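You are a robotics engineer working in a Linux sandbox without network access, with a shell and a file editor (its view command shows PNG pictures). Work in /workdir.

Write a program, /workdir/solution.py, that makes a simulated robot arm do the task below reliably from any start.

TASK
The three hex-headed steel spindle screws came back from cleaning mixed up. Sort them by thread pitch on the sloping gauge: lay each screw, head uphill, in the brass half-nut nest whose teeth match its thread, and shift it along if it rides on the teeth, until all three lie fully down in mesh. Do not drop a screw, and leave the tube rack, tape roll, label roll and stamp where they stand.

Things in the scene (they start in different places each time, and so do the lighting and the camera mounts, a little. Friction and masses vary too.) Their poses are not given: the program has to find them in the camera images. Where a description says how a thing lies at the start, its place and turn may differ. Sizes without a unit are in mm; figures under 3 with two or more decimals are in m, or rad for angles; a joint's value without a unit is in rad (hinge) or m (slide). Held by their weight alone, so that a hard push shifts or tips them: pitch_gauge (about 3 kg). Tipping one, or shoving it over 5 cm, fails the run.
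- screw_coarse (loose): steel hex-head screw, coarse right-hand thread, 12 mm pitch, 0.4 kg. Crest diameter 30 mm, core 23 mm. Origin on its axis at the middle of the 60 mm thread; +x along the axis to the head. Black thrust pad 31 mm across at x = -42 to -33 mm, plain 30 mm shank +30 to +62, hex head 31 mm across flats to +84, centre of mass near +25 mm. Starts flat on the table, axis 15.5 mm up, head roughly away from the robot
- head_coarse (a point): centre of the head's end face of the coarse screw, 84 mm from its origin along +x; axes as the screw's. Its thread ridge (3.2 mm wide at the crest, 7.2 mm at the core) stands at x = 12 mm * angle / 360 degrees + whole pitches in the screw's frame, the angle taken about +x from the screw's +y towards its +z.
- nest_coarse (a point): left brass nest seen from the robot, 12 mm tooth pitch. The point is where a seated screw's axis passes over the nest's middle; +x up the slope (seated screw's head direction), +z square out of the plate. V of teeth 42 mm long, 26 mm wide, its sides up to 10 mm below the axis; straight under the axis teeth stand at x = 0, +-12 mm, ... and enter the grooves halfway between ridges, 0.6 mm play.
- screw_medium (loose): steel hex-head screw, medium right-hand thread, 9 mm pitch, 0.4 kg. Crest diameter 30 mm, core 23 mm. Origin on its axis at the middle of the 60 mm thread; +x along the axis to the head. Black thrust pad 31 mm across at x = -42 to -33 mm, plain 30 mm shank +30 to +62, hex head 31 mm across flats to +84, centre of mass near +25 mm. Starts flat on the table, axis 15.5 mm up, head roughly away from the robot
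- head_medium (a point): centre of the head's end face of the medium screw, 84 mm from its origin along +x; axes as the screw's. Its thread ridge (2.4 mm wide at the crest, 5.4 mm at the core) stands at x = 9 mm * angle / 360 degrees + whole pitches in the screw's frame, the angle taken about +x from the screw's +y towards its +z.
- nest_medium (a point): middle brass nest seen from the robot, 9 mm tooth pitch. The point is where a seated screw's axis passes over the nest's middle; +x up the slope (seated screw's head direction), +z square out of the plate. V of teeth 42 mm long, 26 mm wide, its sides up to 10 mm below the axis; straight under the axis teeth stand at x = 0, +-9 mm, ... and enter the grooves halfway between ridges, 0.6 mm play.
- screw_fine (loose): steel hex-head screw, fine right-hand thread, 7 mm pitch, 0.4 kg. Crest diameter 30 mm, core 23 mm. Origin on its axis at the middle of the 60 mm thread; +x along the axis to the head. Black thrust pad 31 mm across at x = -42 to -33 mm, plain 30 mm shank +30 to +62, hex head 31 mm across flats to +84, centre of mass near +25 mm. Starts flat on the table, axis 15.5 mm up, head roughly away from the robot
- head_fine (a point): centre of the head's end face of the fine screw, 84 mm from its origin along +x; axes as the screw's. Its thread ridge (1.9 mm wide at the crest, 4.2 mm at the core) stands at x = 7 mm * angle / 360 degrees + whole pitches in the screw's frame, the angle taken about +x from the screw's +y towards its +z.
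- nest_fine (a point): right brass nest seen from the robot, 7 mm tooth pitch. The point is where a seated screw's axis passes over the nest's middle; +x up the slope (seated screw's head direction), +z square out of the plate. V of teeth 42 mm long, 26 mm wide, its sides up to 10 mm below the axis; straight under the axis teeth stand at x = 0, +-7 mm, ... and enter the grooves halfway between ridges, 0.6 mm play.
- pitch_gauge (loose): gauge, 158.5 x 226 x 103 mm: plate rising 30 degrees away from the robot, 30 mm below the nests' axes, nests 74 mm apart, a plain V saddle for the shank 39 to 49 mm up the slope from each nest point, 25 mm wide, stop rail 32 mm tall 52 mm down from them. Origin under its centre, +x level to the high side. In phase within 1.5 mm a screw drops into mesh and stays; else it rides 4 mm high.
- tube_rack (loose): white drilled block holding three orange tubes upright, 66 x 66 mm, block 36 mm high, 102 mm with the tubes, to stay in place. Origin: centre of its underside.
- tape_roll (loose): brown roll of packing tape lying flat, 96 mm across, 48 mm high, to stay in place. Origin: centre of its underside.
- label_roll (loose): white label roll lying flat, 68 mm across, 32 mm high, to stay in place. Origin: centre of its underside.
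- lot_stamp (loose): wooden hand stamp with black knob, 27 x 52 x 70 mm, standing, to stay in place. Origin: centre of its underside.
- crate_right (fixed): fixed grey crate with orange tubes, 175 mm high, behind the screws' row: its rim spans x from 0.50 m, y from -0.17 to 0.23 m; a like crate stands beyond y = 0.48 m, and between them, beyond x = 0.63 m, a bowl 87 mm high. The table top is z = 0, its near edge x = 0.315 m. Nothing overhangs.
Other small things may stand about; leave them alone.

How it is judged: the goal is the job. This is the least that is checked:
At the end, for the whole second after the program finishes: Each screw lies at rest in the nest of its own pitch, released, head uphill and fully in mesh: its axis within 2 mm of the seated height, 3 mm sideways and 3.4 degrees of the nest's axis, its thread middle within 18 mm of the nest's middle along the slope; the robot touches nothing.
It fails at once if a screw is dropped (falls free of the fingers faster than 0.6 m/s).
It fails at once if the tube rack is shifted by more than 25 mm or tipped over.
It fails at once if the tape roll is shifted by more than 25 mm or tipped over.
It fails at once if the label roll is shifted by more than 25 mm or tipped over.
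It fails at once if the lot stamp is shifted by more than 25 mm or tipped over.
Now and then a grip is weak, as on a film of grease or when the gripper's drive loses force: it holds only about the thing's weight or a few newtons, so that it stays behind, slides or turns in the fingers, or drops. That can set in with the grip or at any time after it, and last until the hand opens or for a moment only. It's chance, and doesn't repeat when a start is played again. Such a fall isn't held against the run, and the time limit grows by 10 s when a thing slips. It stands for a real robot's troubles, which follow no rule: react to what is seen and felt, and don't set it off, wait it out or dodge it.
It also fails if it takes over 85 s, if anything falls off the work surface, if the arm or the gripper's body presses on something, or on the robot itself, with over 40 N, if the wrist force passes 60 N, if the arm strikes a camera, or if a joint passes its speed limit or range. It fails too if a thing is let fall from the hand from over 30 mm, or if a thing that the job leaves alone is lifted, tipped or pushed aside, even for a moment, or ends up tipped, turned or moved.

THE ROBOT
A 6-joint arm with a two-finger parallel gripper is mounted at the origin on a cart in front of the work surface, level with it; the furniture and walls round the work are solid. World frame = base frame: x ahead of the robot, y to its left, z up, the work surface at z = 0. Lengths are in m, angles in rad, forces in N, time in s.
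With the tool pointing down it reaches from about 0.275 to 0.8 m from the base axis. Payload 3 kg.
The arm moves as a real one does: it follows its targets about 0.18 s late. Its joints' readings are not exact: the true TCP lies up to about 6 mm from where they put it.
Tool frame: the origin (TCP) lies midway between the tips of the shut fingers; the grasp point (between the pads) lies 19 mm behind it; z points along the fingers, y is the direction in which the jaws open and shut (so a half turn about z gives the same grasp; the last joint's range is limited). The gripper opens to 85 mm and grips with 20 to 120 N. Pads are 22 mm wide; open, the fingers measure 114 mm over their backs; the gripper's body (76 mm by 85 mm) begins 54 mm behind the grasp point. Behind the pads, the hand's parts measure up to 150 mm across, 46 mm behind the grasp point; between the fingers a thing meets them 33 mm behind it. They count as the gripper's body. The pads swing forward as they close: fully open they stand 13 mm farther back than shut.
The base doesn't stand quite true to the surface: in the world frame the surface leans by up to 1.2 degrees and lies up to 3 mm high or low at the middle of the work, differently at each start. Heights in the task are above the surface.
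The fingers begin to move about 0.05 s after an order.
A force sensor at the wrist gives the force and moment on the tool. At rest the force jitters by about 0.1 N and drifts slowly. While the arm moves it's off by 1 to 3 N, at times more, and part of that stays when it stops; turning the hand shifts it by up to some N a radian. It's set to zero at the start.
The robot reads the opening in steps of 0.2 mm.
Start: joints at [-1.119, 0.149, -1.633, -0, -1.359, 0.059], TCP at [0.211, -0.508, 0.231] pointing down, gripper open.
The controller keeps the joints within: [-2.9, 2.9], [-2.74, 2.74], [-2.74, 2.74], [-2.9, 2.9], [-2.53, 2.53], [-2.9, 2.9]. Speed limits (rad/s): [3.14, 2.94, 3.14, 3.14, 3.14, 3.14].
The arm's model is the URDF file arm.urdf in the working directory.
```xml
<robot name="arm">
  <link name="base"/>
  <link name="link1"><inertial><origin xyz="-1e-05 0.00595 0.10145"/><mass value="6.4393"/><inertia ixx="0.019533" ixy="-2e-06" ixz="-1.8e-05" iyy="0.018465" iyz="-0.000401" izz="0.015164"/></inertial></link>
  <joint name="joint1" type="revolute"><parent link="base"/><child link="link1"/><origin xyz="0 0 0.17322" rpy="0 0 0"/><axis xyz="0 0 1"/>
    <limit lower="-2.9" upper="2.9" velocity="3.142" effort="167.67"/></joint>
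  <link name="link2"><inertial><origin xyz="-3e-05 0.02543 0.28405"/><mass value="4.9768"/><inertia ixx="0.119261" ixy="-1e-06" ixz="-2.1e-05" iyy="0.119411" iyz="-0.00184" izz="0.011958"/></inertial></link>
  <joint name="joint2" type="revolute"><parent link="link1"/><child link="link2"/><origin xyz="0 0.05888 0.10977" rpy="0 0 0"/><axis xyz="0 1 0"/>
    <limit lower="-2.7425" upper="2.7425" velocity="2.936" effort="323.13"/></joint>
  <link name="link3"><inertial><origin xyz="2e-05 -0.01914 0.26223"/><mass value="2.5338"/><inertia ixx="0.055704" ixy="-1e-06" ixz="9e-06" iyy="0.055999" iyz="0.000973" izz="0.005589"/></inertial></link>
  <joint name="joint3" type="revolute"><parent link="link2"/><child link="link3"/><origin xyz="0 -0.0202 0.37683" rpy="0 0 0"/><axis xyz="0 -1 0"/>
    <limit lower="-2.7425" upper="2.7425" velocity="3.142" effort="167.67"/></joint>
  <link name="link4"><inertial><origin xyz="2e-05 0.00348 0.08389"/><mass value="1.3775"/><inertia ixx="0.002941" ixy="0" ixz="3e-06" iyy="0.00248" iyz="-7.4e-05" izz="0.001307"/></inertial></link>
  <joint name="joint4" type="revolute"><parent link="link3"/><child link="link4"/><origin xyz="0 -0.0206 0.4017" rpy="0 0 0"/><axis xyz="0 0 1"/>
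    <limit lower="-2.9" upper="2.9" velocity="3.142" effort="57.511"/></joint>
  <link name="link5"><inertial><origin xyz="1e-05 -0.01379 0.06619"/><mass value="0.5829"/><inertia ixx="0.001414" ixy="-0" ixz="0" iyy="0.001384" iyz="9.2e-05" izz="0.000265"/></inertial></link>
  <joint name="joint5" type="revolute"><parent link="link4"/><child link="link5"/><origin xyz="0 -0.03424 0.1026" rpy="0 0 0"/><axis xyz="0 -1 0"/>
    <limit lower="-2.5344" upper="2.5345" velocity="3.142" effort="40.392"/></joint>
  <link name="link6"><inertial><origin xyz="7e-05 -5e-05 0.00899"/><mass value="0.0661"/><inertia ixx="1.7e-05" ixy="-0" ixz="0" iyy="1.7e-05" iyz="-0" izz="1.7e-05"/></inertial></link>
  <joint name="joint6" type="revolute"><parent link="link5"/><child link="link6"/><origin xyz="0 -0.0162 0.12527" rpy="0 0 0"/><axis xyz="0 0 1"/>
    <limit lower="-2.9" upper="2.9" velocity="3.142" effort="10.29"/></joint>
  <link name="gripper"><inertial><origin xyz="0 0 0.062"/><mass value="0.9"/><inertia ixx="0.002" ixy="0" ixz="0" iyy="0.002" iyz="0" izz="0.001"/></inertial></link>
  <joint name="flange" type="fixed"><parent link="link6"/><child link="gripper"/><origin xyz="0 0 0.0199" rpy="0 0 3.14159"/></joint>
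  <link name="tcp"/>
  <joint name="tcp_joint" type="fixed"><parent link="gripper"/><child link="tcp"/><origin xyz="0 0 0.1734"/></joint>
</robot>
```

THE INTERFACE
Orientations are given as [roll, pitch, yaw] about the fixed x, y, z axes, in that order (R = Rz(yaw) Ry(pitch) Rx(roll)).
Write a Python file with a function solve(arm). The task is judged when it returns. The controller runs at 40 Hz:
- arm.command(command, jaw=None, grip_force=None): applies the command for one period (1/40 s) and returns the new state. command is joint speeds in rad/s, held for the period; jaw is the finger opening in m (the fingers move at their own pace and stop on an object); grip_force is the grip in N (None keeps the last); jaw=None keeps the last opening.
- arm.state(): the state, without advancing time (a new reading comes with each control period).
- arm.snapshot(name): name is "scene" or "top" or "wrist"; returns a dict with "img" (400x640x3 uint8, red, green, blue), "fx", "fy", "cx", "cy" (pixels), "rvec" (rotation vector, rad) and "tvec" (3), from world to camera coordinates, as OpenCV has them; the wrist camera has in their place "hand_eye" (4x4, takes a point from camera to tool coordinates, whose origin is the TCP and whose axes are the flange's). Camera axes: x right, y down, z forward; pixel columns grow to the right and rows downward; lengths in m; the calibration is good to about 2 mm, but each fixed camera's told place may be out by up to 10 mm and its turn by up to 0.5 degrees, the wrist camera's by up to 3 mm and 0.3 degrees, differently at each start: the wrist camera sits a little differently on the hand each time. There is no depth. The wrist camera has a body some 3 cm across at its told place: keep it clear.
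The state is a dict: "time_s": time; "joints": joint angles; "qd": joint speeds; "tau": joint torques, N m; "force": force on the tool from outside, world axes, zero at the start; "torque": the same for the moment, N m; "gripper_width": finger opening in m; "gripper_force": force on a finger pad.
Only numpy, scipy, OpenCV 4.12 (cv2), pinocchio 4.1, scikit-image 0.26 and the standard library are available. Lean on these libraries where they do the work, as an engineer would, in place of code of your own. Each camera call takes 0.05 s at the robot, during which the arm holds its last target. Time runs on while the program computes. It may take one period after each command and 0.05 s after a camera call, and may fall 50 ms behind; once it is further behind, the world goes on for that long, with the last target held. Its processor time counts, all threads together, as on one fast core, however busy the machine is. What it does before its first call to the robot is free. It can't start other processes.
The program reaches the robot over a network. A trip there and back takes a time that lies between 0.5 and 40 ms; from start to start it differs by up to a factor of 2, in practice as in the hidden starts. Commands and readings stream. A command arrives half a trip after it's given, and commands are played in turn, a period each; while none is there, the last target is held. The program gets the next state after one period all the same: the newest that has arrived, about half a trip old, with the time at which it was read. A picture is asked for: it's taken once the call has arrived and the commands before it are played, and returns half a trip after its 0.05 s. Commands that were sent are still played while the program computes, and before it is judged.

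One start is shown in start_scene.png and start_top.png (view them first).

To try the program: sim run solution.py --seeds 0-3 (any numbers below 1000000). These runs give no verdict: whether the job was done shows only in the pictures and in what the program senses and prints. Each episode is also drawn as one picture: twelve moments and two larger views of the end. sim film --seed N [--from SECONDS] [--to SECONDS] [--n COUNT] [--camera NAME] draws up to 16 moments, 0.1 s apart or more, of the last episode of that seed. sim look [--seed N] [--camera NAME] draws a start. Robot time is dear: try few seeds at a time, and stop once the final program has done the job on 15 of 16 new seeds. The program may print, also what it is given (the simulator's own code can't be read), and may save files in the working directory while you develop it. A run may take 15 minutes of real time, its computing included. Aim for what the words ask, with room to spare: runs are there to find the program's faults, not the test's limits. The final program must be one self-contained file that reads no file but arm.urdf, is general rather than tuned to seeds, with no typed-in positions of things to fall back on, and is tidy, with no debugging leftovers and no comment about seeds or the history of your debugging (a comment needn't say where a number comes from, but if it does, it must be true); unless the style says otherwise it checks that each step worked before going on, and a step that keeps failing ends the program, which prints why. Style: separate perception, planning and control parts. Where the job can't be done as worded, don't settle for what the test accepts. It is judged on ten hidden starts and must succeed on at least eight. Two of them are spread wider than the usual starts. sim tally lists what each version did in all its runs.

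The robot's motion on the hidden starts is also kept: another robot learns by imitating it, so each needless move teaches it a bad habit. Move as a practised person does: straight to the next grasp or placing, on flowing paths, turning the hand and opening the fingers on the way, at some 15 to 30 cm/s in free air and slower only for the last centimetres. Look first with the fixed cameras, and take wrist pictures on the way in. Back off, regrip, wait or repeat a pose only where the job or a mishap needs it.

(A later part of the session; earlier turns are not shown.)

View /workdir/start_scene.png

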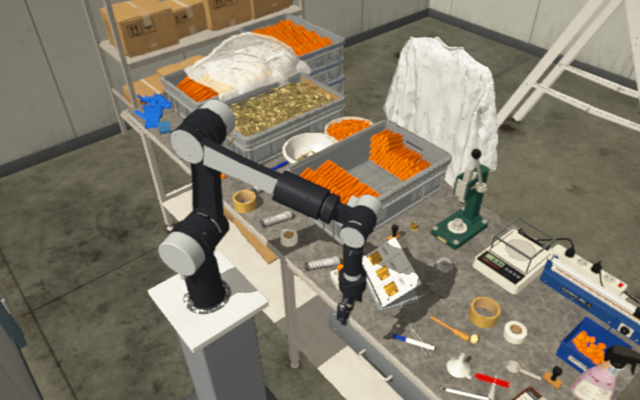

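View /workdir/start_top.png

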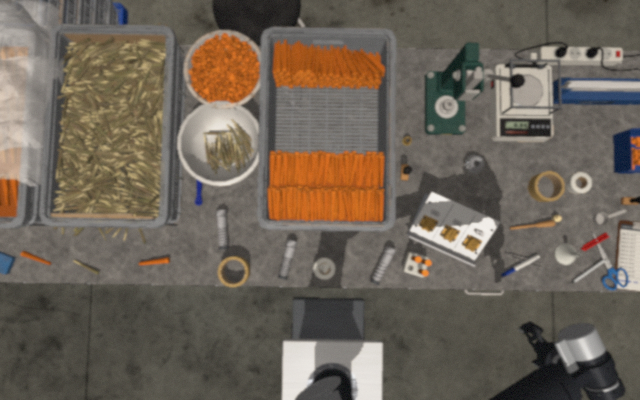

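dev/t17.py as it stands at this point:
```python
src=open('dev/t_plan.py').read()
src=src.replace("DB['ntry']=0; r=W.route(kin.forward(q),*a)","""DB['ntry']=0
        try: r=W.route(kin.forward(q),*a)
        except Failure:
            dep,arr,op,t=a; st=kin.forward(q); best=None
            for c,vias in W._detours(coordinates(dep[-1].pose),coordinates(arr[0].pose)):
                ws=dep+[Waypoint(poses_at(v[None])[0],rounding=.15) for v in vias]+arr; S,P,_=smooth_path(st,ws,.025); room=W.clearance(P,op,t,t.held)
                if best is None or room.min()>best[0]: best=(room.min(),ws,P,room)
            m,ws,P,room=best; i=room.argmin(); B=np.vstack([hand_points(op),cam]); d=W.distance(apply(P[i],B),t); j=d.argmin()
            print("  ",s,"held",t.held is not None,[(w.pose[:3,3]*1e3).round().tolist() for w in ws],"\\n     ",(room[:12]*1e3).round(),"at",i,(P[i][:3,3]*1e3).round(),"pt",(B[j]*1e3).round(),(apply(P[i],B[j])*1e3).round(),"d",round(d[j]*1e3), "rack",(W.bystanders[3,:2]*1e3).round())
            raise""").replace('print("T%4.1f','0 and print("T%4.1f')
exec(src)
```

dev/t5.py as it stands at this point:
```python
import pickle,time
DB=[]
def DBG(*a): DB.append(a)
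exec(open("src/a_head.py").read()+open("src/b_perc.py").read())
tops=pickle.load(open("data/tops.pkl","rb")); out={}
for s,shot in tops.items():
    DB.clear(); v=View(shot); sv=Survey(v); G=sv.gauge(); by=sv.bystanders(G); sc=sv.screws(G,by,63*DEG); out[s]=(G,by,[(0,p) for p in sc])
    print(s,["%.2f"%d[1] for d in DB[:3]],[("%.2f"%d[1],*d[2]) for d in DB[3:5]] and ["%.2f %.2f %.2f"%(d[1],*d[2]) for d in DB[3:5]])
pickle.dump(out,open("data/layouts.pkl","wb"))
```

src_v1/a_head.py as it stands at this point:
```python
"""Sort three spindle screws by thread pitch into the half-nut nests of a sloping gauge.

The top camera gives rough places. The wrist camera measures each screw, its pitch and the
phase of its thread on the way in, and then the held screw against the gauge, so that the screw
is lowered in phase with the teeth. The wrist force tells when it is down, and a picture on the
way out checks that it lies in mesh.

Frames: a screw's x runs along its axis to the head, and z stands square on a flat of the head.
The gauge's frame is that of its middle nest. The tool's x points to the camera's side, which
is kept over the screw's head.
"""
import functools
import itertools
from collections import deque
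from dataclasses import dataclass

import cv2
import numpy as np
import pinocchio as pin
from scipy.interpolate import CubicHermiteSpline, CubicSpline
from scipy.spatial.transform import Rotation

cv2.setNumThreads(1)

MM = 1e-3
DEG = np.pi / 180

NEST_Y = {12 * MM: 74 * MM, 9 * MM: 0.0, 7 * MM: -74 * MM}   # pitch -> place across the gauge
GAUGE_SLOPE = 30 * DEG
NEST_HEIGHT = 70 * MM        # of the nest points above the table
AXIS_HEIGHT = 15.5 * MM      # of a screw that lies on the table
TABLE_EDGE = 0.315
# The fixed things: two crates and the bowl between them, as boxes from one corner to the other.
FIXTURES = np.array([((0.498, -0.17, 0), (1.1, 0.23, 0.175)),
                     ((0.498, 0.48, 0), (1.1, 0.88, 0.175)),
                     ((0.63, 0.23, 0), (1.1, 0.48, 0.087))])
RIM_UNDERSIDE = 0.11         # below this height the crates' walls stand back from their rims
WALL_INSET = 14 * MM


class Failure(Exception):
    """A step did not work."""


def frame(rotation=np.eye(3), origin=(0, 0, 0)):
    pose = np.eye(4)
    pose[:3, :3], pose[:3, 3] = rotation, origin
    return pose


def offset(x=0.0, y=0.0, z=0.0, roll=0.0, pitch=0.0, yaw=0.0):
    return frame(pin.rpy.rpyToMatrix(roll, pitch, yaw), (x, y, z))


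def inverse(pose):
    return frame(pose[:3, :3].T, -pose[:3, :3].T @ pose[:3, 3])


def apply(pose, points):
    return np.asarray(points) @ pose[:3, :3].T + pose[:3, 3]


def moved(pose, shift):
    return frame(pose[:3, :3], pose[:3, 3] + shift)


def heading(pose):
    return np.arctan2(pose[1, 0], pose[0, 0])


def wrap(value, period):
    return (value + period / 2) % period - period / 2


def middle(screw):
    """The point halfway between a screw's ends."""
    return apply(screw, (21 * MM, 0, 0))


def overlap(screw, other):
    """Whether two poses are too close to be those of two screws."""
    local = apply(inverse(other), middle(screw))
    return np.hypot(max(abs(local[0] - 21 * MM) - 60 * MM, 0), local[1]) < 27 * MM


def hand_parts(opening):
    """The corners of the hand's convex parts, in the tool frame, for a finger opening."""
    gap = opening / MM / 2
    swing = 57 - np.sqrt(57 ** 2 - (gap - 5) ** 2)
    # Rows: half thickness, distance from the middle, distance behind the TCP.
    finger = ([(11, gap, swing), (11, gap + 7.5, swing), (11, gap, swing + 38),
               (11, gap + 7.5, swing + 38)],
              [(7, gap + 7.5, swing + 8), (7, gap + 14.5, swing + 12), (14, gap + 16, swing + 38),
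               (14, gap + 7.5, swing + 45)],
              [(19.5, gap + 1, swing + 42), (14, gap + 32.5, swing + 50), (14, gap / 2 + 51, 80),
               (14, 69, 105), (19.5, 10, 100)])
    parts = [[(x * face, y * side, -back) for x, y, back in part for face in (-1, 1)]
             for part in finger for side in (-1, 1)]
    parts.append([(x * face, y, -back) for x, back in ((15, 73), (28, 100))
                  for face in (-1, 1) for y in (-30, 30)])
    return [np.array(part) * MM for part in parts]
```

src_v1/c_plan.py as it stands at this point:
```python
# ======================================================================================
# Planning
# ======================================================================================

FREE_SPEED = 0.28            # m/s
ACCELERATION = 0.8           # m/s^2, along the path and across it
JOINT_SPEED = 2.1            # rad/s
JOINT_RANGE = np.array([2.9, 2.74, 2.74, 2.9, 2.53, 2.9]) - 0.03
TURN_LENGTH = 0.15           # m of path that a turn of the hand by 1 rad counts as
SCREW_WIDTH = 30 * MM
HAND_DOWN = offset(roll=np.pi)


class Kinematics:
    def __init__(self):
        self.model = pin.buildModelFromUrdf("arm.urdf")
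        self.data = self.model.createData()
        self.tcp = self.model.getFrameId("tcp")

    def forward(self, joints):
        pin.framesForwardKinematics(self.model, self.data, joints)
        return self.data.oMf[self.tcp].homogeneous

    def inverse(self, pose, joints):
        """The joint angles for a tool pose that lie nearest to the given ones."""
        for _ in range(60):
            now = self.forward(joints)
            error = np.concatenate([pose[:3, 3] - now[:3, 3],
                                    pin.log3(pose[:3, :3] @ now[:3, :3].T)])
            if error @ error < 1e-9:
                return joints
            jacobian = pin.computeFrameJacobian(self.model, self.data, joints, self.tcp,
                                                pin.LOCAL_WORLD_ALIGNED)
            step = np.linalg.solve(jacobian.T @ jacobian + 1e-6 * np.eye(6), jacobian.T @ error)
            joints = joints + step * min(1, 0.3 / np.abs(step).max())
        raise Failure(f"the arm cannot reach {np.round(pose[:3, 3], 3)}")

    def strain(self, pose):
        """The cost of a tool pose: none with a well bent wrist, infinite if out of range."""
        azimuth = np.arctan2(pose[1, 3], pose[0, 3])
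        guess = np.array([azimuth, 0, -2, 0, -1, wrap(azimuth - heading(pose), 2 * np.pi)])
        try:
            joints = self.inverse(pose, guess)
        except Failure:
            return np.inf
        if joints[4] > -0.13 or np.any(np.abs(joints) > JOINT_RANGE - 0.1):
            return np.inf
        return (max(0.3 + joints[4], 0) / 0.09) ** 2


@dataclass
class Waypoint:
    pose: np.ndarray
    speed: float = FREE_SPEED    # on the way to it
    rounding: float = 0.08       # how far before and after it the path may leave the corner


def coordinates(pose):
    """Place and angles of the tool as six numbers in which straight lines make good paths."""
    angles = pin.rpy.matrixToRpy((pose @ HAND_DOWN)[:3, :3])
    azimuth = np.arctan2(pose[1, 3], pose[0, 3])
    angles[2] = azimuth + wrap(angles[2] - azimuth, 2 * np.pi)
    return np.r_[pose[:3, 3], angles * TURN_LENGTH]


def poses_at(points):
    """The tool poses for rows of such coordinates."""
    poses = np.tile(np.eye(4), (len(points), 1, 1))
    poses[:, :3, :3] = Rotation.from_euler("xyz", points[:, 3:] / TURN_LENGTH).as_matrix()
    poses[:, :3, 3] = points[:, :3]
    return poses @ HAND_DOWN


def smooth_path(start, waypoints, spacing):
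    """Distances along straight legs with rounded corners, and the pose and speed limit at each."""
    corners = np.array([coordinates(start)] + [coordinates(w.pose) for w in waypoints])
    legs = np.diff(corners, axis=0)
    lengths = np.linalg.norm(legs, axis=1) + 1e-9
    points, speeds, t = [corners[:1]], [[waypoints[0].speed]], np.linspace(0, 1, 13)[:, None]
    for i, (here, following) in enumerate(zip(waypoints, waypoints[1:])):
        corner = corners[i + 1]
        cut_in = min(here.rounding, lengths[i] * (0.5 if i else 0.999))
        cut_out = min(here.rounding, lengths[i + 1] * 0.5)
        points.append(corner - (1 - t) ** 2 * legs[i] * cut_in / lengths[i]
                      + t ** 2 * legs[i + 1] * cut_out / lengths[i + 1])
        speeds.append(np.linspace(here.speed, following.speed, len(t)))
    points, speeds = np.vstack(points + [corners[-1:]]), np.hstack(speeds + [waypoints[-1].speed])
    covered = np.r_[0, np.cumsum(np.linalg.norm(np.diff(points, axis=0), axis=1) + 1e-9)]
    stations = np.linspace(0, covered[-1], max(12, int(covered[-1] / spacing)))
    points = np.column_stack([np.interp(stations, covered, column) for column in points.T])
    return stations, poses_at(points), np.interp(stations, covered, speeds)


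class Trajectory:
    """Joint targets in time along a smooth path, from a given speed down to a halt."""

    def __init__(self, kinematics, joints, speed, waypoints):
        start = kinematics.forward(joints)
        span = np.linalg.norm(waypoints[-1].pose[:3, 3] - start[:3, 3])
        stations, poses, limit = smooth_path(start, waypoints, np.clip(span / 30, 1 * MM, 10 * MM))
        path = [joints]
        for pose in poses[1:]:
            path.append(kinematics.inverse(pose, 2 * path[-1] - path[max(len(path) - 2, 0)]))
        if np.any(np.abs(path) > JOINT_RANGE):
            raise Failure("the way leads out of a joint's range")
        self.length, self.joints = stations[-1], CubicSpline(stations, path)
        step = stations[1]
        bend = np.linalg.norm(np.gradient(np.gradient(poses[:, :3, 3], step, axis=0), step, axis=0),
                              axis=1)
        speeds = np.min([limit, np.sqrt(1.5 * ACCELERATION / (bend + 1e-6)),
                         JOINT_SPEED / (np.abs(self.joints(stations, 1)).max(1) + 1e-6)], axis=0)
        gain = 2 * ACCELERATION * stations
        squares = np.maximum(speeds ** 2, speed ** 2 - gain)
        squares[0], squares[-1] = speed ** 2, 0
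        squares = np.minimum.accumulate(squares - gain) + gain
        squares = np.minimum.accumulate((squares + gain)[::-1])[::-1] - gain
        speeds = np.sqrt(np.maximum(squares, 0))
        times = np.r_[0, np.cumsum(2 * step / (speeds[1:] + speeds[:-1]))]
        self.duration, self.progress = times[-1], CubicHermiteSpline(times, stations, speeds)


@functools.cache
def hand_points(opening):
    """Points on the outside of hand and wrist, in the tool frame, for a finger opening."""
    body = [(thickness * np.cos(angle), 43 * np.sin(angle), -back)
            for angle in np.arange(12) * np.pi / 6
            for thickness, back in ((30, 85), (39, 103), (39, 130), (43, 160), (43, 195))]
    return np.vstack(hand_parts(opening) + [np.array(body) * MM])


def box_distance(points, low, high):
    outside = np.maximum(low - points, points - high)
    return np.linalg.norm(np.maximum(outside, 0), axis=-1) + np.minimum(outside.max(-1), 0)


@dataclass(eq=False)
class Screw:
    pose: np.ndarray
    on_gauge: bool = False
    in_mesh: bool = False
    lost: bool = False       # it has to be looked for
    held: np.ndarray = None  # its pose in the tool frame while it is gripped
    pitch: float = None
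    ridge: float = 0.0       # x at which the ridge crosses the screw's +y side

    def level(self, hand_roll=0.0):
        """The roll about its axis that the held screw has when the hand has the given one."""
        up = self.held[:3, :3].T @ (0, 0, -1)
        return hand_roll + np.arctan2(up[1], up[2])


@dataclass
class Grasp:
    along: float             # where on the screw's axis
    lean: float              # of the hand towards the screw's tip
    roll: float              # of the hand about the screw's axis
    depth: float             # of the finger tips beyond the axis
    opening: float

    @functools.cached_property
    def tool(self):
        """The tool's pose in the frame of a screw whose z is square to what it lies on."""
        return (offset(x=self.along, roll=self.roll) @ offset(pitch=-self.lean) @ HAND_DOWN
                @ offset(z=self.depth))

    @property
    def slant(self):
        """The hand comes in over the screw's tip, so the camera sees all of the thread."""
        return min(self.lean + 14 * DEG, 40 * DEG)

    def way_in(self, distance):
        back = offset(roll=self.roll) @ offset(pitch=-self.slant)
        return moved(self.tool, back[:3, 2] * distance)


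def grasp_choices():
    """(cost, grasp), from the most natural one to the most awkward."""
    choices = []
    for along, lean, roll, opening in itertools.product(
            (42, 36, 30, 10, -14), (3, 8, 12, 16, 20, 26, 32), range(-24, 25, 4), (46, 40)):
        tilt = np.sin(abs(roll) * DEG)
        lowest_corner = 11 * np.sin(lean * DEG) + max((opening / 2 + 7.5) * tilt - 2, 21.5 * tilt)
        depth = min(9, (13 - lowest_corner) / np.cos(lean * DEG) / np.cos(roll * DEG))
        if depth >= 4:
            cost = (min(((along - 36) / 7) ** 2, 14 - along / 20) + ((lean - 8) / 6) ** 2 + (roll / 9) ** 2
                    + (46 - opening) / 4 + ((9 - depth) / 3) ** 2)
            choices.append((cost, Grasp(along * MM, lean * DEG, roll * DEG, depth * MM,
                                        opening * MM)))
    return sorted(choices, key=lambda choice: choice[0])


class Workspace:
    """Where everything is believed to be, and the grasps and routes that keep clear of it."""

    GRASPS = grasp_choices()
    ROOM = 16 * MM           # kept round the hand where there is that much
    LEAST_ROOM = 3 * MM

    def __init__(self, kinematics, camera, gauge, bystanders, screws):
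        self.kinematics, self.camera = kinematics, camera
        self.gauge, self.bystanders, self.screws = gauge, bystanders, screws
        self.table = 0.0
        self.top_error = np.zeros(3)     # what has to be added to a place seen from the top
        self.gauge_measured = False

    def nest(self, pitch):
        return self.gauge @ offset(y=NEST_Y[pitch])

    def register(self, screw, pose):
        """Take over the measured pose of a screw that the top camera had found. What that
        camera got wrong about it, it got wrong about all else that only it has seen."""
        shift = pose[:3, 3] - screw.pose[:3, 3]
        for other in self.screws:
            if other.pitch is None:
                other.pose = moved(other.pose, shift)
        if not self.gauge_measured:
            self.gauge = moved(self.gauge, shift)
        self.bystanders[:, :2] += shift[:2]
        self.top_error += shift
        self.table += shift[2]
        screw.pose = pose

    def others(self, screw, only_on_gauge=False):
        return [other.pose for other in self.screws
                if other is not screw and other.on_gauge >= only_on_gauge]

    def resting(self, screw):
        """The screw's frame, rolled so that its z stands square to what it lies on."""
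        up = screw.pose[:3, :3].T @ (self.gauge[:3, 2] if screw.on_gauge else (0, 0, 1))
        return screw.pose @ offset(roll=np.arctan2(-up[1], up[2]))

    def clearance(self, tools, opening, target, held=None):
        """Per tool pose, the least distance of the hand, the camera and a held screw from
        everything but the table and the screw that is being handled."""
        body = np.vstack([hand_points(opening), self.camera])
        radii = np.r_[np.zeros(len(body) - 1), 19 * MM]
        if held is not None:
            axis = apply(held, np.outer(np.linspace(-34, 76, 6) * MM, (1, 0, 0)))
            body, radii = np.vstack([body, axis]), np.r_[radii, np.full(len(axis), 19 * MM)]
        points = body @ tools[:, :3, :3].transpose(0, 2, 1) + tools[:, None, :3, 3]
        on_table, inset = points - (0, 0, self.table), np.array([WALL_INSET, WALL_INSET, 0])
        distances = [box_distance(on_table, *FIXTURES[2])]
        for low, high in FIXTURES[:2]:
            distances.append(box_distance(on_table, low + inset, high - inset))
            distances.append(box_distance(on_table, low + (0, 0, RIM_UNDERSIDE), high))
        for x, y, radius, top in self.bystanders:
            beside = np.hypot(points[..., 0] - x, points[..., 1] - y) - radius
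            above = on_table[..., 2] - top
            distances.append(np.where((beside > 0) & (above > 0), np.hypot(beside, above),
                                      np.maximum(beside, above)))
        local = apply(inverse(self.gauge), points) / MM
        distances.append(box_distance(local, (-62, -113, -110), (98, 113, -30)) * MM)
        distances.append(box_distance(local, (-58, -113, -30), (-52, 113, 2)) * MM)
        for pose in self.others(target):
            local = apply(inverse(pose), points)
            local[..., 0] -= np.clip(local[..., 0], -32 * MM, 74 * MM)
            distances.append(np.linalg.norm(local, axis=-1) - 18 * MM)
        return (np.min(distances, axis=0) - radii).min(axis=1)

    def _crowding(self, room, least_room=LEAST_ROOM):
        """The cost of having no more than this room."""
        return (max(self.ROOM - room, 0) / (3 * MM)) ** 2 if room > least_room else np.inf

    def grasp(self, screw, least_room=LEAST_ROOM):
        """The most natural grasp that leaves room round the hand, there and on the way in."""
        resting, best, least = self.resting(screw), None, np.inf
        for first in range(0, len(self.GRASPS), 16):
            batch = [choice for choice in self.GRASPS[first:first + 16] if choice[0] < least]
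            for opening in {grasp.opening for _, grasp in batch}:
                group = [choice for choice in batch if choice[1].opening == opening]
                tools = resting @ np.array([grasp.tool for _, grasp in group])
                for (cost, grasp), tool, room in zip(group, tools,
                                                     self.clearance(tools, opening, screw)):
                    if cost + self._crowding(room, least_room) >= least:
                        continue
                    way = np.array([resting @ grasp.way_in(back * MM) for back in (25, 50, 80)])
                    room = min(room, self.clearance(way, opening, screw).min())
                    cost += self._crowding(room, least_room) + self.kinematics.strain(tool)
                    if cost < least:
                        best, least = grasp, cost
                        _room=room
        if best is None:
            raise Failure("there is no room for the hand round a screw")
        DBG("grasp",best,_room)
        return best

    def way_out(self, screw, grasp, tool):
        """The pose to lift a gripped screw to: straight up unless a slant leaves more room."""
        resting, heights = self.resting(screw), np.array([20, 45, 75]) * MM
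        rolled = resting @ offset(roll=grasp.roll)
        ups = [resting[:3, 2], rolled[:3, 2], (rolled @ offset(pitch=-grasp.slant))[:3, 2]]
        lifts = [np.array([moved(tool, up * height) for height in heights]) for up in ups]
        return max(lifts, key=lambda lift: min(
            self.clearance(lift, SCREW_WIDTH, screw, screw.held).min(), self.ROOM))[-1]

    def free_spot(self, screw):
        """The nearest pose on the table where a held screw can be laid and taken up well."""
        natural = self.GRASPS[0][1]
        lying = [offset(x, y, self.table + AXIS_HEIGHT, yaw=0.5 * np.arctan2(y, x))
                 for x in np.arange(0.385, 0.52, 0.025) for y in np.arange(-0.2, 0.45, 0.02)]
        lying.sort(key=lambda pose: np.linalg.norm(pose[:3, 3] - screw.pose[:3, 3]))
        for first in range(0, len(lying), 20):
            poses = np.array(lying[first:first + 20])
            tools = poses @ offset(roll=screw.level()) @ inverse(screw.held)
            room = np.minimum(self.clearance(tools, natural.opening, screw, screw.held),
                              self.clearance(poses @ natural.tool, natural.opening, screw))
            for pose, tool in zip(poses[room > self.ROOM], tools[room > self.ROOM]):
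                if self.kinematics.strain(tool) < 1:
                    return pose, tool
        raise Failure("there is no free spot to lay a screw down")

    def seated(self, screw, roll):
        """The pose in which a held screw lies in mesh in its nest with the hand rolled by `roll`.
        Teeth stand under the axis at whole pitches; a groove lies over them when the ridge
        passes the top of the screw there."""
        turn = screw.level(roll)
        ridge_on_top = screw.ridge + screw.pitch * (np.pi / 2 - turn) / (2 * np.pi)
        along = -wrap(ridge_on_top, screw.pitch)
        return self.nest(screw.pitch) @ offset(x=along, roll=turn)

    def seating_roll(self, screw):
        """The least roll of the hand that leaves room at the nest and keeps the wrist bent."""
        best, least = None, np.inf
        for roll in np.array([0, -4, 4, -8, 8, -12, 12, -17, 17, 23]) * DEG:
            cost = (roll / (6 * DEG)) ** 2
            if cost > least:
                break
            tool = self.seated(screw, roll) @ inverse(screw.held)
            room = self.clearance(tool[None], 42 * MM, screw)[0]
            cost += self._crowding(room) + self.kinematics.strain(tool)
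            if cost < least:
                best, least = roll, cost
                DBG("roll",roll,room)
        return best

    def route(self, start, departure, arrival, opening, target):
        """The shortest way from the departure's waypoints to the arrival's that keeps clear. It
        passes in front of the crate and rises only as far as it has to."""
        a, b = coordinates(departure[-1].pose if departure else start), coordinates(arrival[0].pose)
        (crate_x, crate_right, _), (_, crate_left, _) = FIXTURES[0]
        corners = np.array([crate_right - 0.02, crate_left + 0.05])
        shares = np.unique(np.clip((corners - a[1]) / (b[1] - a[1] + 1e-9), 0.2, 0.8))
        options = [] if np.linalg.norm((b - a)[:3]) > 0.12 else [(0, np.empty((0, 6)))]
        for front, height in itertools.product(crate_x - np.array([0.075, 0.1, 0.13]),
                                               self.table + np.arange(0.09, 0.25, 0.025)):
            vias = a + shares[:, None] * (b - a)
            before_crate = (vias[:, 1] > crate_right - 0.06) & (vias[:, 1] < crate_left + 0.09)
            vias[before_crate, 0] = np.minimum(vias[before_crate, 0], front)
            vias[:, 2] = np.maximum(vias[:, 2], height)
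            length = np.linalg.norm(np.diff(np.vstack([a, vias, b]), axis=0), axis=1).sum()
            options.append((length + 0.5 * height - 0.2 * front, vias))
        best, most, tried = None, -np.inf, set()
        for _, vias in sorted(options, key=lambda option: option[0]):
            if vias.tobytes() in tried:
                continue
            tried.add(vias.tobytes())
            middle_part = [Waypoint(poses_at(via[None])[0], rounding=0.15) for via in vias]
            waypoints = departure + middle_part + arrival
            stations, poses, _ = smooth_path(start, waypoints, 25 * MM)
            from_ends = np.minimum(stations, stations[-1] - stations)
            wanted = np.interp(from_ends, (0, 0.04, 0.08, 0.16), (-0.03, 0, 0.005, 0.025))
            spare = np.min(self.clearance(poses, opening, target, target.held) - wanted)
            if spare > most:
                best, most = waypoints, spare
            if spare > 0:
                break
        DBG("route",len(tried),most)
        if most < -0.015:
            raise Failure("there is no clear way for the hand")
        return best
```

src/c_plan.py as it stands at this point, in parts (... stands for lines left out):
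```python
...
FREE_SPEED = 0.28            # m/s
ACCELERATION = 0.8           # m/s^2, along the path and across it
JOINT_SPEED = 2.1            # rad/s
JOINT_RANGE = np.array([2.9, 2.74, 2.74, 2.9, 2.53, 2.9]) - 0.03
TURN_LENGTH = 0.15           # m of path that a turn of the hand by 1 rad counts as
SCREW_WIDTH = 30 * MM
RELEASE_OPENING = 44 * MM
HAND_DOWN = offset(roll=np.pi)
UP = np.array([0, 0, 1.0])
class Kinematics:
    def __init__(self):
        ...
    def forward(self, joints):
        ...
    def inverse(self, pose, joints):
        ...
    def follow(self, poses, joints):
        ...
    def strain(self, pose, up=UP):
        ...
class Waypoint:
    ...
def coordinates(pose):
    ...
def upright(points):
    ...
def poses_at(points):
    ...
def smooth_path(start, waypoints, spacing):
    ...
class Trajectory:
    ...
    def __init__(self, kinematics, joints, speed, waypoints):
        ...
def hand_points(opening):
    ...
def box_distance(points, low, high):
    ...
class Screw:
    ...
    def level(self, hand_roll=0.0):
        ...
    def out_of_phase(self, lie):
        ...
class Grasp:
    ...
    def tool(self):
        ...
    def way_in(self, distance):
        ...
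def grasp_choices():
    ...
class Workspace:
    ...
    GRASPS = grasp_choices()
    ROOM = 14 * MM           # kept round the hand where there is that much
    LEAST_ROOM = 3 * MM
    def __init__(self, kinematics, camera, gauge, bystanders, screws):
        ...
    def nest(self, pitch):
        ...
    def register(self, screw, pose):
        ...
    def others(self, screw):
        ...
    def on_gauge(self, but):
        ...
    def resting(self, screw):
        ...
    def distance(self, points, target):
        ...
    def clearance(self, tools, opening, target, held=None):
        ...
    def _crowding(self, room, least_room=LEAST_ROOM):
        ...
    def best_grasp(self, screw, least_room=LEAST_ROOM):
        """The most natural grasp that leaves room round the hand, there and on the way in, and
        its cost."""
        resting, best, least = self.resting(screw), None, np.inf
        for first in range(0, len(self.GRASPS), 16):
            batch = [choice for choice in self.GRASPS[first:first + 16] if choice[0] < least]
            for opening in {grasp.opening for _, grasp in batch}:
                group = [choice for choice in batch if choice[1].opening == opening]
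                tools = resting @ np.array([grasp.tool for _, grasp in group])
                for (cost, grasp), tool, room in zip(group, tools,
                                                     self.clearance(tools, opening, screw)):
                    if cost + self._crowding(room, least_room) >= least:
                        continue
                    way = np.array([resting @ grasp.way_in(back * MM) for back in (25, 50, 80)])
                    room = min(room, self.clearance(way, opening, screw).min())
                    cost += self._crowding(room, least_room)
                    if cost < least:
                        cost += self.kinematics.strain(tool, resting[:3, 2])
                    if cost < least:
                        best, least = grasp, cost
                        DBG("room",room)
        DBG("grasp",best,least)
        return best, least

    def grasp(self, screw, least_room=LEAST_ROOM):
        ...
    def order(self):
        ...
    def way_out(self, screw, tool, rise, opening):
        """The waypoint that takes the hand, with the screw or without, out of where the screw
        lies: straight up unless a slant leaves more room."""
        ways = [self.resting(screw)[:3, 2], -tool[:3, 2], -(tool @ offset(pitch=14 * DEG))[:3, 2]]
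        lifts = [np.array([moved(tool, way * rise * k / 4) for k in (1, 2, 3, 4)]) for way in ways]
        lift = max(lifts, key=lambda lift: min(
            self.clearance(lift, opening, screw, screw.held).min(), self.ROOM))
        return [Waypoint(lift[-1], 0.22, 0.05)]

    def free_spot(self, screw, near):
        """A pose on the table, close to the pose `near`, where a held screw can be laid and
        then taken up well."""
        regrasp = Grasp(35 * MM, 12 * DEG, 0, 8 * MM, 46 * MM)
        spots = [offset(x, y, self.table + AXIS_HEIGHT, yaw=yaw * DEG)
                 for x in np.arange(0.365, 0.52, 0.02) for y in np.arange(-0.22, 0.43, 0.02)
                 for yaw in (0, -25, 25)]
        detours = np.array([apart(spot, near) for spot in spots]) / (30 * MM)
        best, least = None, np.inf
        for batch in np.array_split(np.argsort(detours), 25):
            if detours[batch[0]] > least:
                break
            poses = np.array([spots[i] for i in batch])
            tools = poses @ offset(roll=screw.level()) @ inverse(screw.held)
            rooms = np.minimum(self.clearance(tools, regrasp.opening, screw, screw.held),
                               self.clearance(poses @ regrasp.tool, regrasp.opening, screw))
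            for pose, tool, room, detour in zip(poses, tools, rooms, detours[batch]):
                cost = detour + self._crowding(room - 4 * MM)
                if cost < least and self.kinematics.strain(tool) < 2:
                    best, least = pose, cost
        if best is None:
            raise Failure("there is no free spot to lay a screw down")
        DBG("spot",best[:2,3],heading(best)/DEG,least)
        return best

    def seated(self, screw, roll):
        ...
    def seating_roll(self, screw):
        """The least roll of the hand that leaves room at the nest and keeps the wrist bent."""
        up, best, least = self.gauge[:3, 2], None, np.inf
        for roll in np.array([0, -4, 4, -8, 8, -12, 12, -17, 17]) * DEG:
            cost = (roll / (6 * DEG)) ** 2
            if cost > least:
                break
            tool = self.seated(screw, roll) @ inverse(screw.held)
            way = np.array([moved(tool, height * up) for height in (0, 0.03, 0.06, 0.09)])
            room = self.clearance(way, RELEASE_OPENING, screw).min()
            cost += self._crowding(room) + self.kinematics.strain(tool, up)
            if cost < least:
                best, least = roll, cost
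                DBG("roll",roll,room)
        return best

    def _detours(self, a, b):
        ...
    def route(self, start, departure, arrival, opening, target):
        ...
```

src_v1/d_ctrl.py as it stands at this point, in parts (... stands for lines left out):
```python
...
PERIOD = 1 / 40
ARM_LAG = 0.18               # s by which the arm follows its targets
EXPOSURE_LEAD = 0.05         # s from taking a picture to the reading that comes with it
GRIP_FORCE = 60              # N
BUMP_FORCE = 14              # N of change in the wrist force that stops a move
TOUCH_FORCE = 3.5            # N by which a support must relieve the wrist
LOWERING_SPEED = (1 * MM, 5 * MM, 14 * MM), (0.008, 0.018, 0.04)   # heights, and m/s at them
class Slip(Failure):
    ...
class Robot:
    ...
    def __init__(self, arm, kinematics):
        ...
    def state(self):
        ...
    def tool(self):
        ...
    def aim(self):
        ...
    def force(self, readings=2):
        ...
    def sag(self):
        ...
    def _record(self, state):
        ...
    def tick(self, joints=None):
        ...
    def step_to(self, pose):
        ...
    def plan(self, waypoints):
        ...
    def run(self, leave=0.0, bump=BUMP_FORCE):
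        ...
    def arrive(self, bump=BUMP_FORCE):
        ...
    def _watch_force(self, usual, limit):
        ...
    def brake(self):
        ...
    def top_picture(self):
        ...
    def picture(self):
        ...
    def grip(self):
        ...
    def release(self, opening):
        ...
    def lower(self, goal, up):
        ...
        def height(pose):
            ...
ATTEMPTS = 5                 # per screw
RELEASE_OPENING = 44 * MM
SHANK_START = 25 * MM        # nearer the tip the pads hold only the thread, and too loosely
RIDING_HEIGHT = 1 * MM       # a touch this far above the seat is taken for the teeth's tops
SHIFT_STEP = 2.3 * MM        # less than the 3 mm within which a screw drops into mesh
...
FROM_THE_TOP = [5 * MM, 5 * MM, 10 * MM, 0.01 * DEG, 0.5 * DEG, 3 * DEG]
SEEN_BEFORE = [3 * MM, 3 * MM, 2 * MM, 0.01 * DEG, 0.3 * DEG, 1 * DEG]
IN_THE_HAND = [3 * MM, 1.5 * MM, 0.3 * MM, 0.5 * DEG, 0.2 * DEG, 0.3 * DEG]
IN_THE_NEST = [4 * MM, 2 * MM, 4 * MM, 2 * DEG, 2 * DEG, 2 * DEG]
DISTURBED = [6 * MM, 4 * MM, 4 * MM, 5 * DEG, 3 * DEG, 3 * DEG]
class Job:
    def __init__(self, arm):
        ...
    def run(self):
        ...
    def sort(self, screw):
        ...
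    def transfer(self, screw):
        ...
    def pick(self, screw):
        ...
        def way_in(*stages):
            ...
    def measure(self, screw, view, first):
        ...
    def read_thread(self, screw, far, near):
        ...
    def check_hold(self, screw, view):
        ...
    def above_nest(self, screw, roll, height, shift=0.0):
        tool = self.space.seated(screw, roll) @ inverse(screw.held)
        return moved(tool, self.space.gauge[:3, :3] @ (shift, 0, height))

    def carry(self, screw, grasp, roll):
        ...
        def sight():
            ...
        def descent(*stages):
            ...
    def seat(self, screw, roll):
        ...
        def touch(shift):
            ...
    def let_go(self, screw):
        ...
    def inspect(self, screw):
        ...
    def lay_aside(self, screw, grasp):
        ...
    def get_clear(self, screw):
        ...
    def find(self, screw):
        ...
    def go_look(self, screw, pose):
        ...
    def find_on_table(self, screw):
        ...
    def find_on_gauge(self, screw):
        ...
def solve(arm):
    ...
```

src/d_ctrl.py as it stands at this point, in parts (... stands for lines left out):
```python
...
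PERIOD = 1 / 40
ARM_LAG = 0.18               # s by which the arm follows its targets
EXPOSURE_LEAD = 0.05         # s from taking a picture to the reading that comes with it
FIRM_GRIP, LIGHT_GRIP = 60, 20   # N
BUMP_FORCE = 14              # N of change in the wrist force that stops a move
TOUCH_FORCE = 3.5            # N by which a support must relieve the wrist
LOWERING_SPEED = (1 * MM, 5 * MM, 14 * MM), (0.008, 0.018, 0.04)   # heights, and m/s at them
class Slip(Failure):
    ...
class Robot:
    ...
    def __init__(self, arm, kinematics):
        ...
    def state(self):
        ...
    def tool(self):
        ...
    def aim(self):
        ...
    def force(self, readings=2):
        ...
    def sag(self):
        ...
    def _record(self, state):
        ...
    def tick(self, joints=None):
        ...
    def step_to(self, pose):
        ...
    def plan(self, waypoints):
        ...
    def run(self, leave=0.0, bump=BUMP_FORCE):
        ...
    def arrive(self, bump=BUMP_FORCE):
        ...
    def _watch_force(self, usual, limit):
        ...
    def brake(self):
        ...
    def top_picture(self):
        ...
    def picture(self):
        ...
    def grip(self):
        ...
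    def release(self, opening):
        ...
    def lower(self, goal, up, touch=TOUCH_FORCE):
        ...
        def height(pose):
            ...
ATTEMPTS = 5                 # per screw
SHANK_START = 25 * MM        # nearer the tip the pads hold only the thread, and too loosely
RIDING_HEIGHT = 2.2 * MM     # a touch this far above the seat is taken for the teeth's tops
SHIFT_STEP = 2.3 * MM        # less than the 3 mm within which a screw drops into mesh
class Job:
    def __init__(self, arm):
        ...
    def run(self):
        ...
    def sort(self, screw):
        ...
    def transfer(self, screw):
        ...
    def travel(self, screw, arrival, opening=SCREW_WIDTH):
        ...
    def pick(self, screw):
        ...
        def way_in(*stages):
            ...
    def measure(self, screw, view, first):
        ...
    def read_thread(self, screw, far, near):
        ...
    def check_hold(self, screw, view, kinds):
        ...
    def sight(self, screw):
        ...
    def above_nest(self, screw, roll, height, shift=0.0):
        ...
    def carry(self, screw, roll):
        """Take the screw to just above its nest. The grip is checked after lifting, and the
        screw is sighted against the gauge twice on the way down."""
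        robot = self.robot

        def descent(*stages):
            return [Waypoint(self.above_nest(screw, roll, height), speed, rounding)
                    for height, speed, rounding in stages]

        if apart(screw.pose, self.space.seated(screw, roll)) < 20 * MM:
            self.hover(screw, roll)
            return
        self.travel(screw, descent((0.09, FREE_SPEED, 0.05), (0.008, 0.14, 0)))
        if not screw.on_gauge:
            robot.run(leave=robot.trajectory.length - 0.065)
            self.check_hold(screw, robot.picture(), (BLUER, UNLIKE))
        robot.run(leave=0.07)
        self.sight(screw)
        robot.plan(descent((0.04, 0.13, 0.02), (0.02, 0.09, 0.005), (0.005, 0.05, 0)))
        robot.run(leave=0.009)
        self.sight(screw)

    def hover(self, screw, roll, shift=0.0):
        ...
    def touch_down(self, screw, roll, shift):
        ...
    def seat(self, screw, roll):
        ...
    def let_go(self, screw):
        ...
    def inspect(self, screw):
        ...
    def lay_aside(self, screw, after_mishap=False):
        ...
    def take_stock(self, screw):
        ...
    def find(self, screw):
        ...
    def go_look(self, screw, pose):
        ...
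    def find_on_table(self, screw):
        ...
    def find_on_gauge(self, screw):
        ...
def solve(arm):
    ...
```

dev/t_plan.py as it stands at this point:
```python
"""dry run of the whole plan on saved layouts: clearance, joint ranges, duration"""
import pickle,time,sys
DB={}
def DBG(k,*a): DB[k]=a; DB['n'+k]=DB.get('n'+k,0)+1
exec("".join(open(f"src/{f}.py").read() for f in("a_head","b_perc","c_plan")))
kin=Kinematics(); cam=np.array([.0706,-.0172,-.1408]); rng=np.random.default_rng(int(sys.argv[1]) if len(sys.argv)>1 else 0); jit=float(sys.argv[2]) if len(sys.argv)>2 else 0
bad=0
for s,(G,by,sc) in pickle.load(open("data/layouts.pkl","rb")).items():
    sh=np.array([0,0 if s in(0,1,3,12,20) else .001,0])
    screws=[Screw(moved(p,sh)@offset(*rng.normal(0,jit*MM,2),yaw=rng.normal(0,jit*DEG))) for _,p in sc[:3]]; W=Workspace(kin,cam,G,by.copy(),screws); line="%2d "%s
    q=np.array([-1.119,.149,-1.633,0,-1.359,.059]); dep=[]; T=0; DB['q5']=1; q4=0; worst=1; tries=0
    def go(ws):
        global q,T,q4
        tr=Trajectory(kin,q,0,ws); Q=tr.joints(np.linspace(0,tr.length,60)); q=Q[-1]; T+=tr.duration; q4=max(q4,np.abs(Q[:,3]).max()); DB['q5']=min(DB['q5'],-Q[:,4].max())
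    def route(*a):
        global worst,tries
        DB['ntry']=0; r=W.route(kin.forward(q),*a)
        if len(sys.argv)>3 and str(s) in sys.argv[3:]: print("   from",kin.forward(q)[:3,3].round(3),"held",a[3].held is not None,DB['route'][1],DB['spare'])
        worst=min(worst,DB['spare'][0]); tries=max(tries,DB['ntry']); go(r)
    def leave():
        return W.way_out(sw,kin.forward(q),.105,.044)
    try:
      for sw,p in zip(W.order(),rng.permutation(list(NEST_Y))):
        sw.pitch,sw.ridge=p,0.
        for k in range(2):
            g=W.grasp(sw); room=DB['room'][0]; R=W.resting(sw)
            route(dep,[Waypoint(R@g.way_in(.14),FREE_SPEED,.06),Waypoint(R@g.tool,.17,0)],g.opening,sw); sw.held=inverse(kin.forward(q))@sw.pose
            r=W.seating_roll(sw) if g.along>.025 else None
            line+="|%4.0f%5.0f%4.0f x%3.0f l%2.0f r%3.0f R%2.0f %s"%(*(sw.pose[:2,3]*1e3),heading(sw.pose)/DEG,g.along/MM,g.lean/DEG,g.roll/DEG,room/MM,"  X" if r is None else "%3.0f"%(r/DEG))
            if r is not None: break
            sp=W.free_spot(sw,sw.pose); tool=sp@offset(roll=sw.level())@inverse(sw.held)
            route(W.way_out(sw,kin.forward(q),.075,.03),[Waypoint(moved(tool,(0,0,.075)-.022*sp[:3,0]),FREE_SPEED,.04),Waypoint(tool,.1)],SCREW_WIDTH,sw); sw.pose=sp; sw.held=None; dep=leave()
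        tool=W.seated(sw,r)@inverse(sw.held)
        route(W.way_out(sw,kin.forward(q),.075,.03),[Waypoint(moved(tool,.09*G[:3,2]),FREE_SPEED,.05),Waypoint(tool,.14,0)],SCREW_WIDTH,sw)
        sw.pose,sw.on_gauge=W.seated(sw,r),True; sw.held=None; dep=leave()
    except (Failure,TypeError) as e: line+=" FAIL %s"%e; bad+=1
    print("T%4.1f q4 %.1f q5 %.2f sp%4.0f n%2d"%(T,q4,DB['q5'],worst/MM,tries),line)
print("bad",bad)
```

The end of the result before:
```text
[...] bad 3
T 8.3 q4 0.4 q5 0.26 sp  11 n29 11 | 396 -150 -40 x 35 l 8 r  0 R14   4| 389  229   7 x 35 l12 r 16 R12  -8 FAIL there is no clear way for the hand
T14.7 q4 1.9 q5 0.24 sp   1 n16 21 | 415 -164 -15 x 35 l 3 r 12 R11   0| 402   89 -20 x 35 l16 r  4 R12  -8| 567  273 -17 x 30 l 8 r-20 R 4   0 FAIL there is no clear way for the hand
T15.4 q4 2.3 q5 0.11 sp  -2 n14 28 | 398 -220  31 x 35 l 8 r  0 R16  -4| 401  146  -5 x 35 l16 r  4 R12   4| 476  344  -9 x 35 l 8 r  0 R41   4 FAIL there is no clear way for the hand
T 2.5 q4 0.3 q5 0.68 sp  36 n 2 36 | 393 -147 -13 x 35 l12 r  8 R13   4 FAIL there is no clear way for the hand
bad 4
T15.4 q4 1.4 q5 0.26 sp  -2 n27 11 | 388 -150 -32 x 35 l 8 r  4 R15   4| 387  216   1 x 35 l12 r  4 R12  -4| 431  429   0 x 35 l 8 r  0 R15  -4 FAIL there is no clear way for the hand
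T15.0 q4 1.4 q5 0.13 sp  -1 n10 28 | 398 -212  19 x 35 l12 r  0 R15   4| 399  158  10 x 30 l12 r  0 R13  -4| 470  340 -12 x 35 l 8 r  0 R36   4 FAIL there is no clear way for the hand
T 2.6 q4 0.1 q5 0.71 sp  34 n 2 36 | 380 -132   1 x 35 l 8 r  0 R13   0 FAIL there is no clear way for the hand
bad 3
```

```bash
cd /workdir; python - <<'E'
s=open('dev/t17.py').read()
s=s.replace("room=W.clearance(P,op,t,t.held)","room=W.clearance(P,op,t,t.held); fe=np.minimum(S,S[-1]-S); raw=room; room=room-np.minimum(np.interp(fe,(0,0.04,0.08,0.16),(-0.03,0,0.008,0.024))-.005,.003)")
s=s.replace("(room.min(),ws,P,room)","(room.min(),ws,P,room,raw)").replace("m,ws,P,room=best","m,ws,P,room,raw=best").replace("(room[:12]*1e3)","(raw*1e3)")
s=s.replace("B=np.vstack([hand_points(op),cam]);","B=np.vstack([hand_points(op),cam,apply(t.held,np.outer(np.linspace(-34,76,6)*MM,(1,0,0)))]);")
s=s.replace("j=d.argmin()","d[-7:]-=.019; j=d.argmin()")
open('dev/t17.py','w').write(s)
E
python dev/t17.py; python dev/t17.py 2 6
```

```text
   11 held True [[415.0, -162.0, 80.0], [398.0, -214.0, 240.0], [488.0, -341.0, 159.0], [522.0, -369.0, 81.0]] 
      [12. 22. 31. 34. 35. 45. 52. 66. 84. 92. 75. 56. 40. 22.  3.  4. 11. -3.] at 14 [ 489. -339.  151.] pt [-66.  -0. -27.] [ 438. -296.  123.] d 3 rack [ 412. -268.]
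   36 held True [[564.0, 315.0, 77.0], [423.0, 320.0, 240.0], [423.0, -230.0, 240.0], [487.0, -353.0, 158.0], [527.0, -374.0, 80.0]] 
      [-18.  -9.   2.  14.  33.  43.  47.  59.  57.  56.  54.  54.  57.  63.
  67.  68.  69.  69.  69.  70.  70.  70.  71.  71.  71.  72.  71.  70.
  69.  72.  79.  85.  86.  67.  50.  35.  17.  -2.   0.  10.  -3.] at 37 [ 493. -352.  146.] pt [-68.  -0. -18.] [ 435. -321.  118.] d -2 rack [ 408. -296.]
bad 2
   11 held True [[412.0, 213.0, 81.0], [423.0, 102.0, 240.0], [423.0, -230.0, 240.0], [486.0, -339.0, 160.0], [521.0, -367.0, 82.0]] 
      [12. 18. 32. 30. 25. 24. 23. 21. 25. 33. 42. 50. 56. 60. 63. 64. 65. 66.
 66. 65. 64. 66. 74. 82. 85. 69. 53. 36. 17. -0.  6.  9. -4.] at 29 [ 490. -340.  148.] pt [-67.   0. -19.] [ 441. -299.  118.] d 0 rack [ 412. -268.]
   21 held True [[576.0, 294.0, 77.0], [368.0, 280.0, 93.0], [368.0, -190.0, 142.0], [560.0, -273.0, 158.0], [596.0, -300.0, 80.0]] 
      [-29. -22. -11.   9.  33.  26.  18.  20.  21.  23.  26.  38.  55.  68.
  70.  71.  71.  70.  67.  66.  66.  70.  72.  70.  66.  60.  53.  50.
  52.  42.  32.  19.  24.  32.  32.  28.  10.  -3.] at 2 [578. 283.  56.] pt [46. -0.  2.] [622. 272.  60.] d -11 rack [ 388. -312.]
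   28 held True [[511.0, 339.0, 83.0], [423.0, 320.0, 240.0], [423.0, -230.0, 240.0], [482.0, -376.0, 158.0], [517.0, -404.0, 80.0]] 
      [11. 11. 15. 31. 50. 58. 69. 69. 65. 60. 57. 59. 63. 67. 68. 69. 69. 70.
 70. 70. 71. 71. 72. 72. 72. 72. 72. 70. 73. 80. 86. 92. 87. 66. 48. 32.
 16.  1.  7. 10. -3.] at 37 [ 487. -376.  146.] pt [-68.  -0. -18.] [ 436. -336.  118.] d 1 rack [ 392. -324.]
   36 held True [[411.0, -161.0, 80.0], [423.0, -214.0, 210.0], [488.0, -352.0, 158.0], [527.0, -374.0, 80.0]] 
      [13. 21. 40. 29. 30. 33. 38. 53. 73. 64. 47. 34. 20.  2. -2. 11. -3.] at 13 [ 490. -348.  150.] pt [-67.   0. -22.] [ 432. -317.  123.] d 2 rack [ 408. -296.]
bad 4
```

```bash
cd /workdir; python - <<'E'
exec(open('dev/ed.py').read())
s=open('src/a_head.py').read()
s=between(s,"# The fixed things:","RIM_UNDERSIDE","""# The fixed things: two crates, as boxes from one corner to the other, and the bowl between them.
CRATES = np.array([((0.498, -0.17, 0), (1.1, 0.23, 0.175)), ((0.498, 0.48, 0), (1.1, 0.88, 0.175))])
BOWL = (0.755, 0.355, 0.125, 0.087)      # x, y, radius, height
""")
open('src/a_head.py','w').write(s)
s=open('src/b_perc.py').read()
s=s.replace("FIXTURES","CRATES")
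s=sub(s,"        for (near, right, _), (_, left, _) in CRATES:","        free &= np.hypot(x - BOWL[0], y - BOWL[1]) > BOWL[2] + 20 * MM\n        for (near, right, _), (_, left, _) in CRATES:")
open('src/b_perc.py','w').write(s)
s=open('src/c_plan.py').read()
s=sub(s,'''        distances = [box_distance(on_table, *FIXTURES[2])]
        for low, high in FIXTURES[:2]:''','''        distances = []
        for low, high in CRATES:''')
s=sub(s,"in self.bystanders:\n            beside","in (*self.bystanders, BOWL):\n            beside")
s=s.replace("FIXTURES","CRATES")
s=between(s,"    def strain(self","        azimuth = np.arctan2",'''    def strain(self, pose, above):
        """The cost of coming down to a tool pose by way of the pose `above`: none if the wrist
        stays well bent, infinite if it would straighten or a joint would leave its range."""
        start = poses_at(upright(coordinates(moved(above, 0.03 * UP))[None]))[0]
''')
s=sub(s,"self.kinematics.strain(tool, resting[:3, 2])","self.kinematics.strain(tool, way[-1])")
s=sub(s,"self.kinematics.strain(tool) < 2","self.kinematics.strain(tool, moved(tool, 0.07 * UP)) < 2")
s=sub(s,'''            way = np.array([moved(tool, height * up) for height in (0, 0.03, 0.06, 0.09)])
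''','''            way = np.array([self.above(tool, height) for height in (0, 0.03, 0.06, 0.09)])
''')
s=sub(s,"self.kinematics.strain(tool, up)","self.kinematics.strain(tool, way[-1])")
s=sub(s,"        up, best, least = self.gauge[:3, 2], None, np.inf","        best, least = None, np.inf")
s=sub(s,'''    def seating_roll(self''','''    def above(self, tool, height):
        """A pose on the way down to a nest: plumb at first, and square to the plate at last."""
        square = min(height, 25 * MM)
        return moved(tool, square * self.gauge[:3, 2] + (height - square) * UP)

    def seating_roll(self''')
s=sub(s,'''        ways = [self.resting(screw)[:3, 2], -tool[:3, 2], -(tool @ offset(pitch=14 * DEG))[:3, 2]]
''','''        slant = -(tool @ offset(pitch=14 * DEG))[:3, 2]
        ways = [self.resting(screw)[:3, 2], -tool[:3, 2], UP, slant]
''')
open('src/c_plan.py','w').write(s)
s=open('src/d_ctrl.py').read()
s=sub(s,'''        return moved(tool, self.space.gauge[:3, :3] @ (shift, 0, height))
''','''        return self.space.above(moved(tool, shift * self.space.gauge[:3, 0]), height)
''')
s=sub(s,"descent((0.09, FREE_SPEED, 0.05), (0.008, 0.14, 0))","descent((0.09, FREE_SPEED, 0.05), (0.025, 0.14, 0.02), (0.008, 0.1, 0))")
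s=sub(s,"descent((0.04, 0.13, 0.02), (0.02, 0.09, 0.005), (0.005, 0.05, 0))","descent((0.045, 0.13, 0.01), (0.025, 0.1, 0.008), (0.005, 0.05, 0))")
open('src/d_ctrl.py','w').write(s)
s=open('dev/t_plan.py').read()
s=sub(s,"Waypoint(moved(tool,.09*G[:3,2]),FREE_SPEED,.05),Waypoint(tool,.14,0)","Waypoint(W.above(tool,.09),FREE_SPEED,.05),Waypoint(W.above(tool,.025),.14,.02),Waypoint(tool,.1,0)")
open('dev/t_plan.py','w').write(s)
E
for k in "0 0" "1 6" "2 6" "3 6" "4 10" "5 10"; do python dev/t_plan.py $k | grep -E "FAIL|bad|q4 2\.[3-9]|q5 (0.0|-)" & done; wait
```

```text
T20.9 q4 2.3 q5 0.21 sp  -1 n23 18 | 420  -92  -2 x 35 l26 r  0 R18  17| 381  191 -11 x 35 l12 r  0 R20  -8| 548  312  29 x 35 l 8 r  0 R14   4
bad 0
bad 0
bad 0
bad 0
bad 0
T21.7 q4 2.7 q5 0.16 sp   0 n13 10 | 383 -131   2 x 35 l12 r  0 R21   4| 496  368  48 x 35 l 8 r  0 R17   4| 443  244  43 x 30 l26 r  8 R10  -4
bad 0
```

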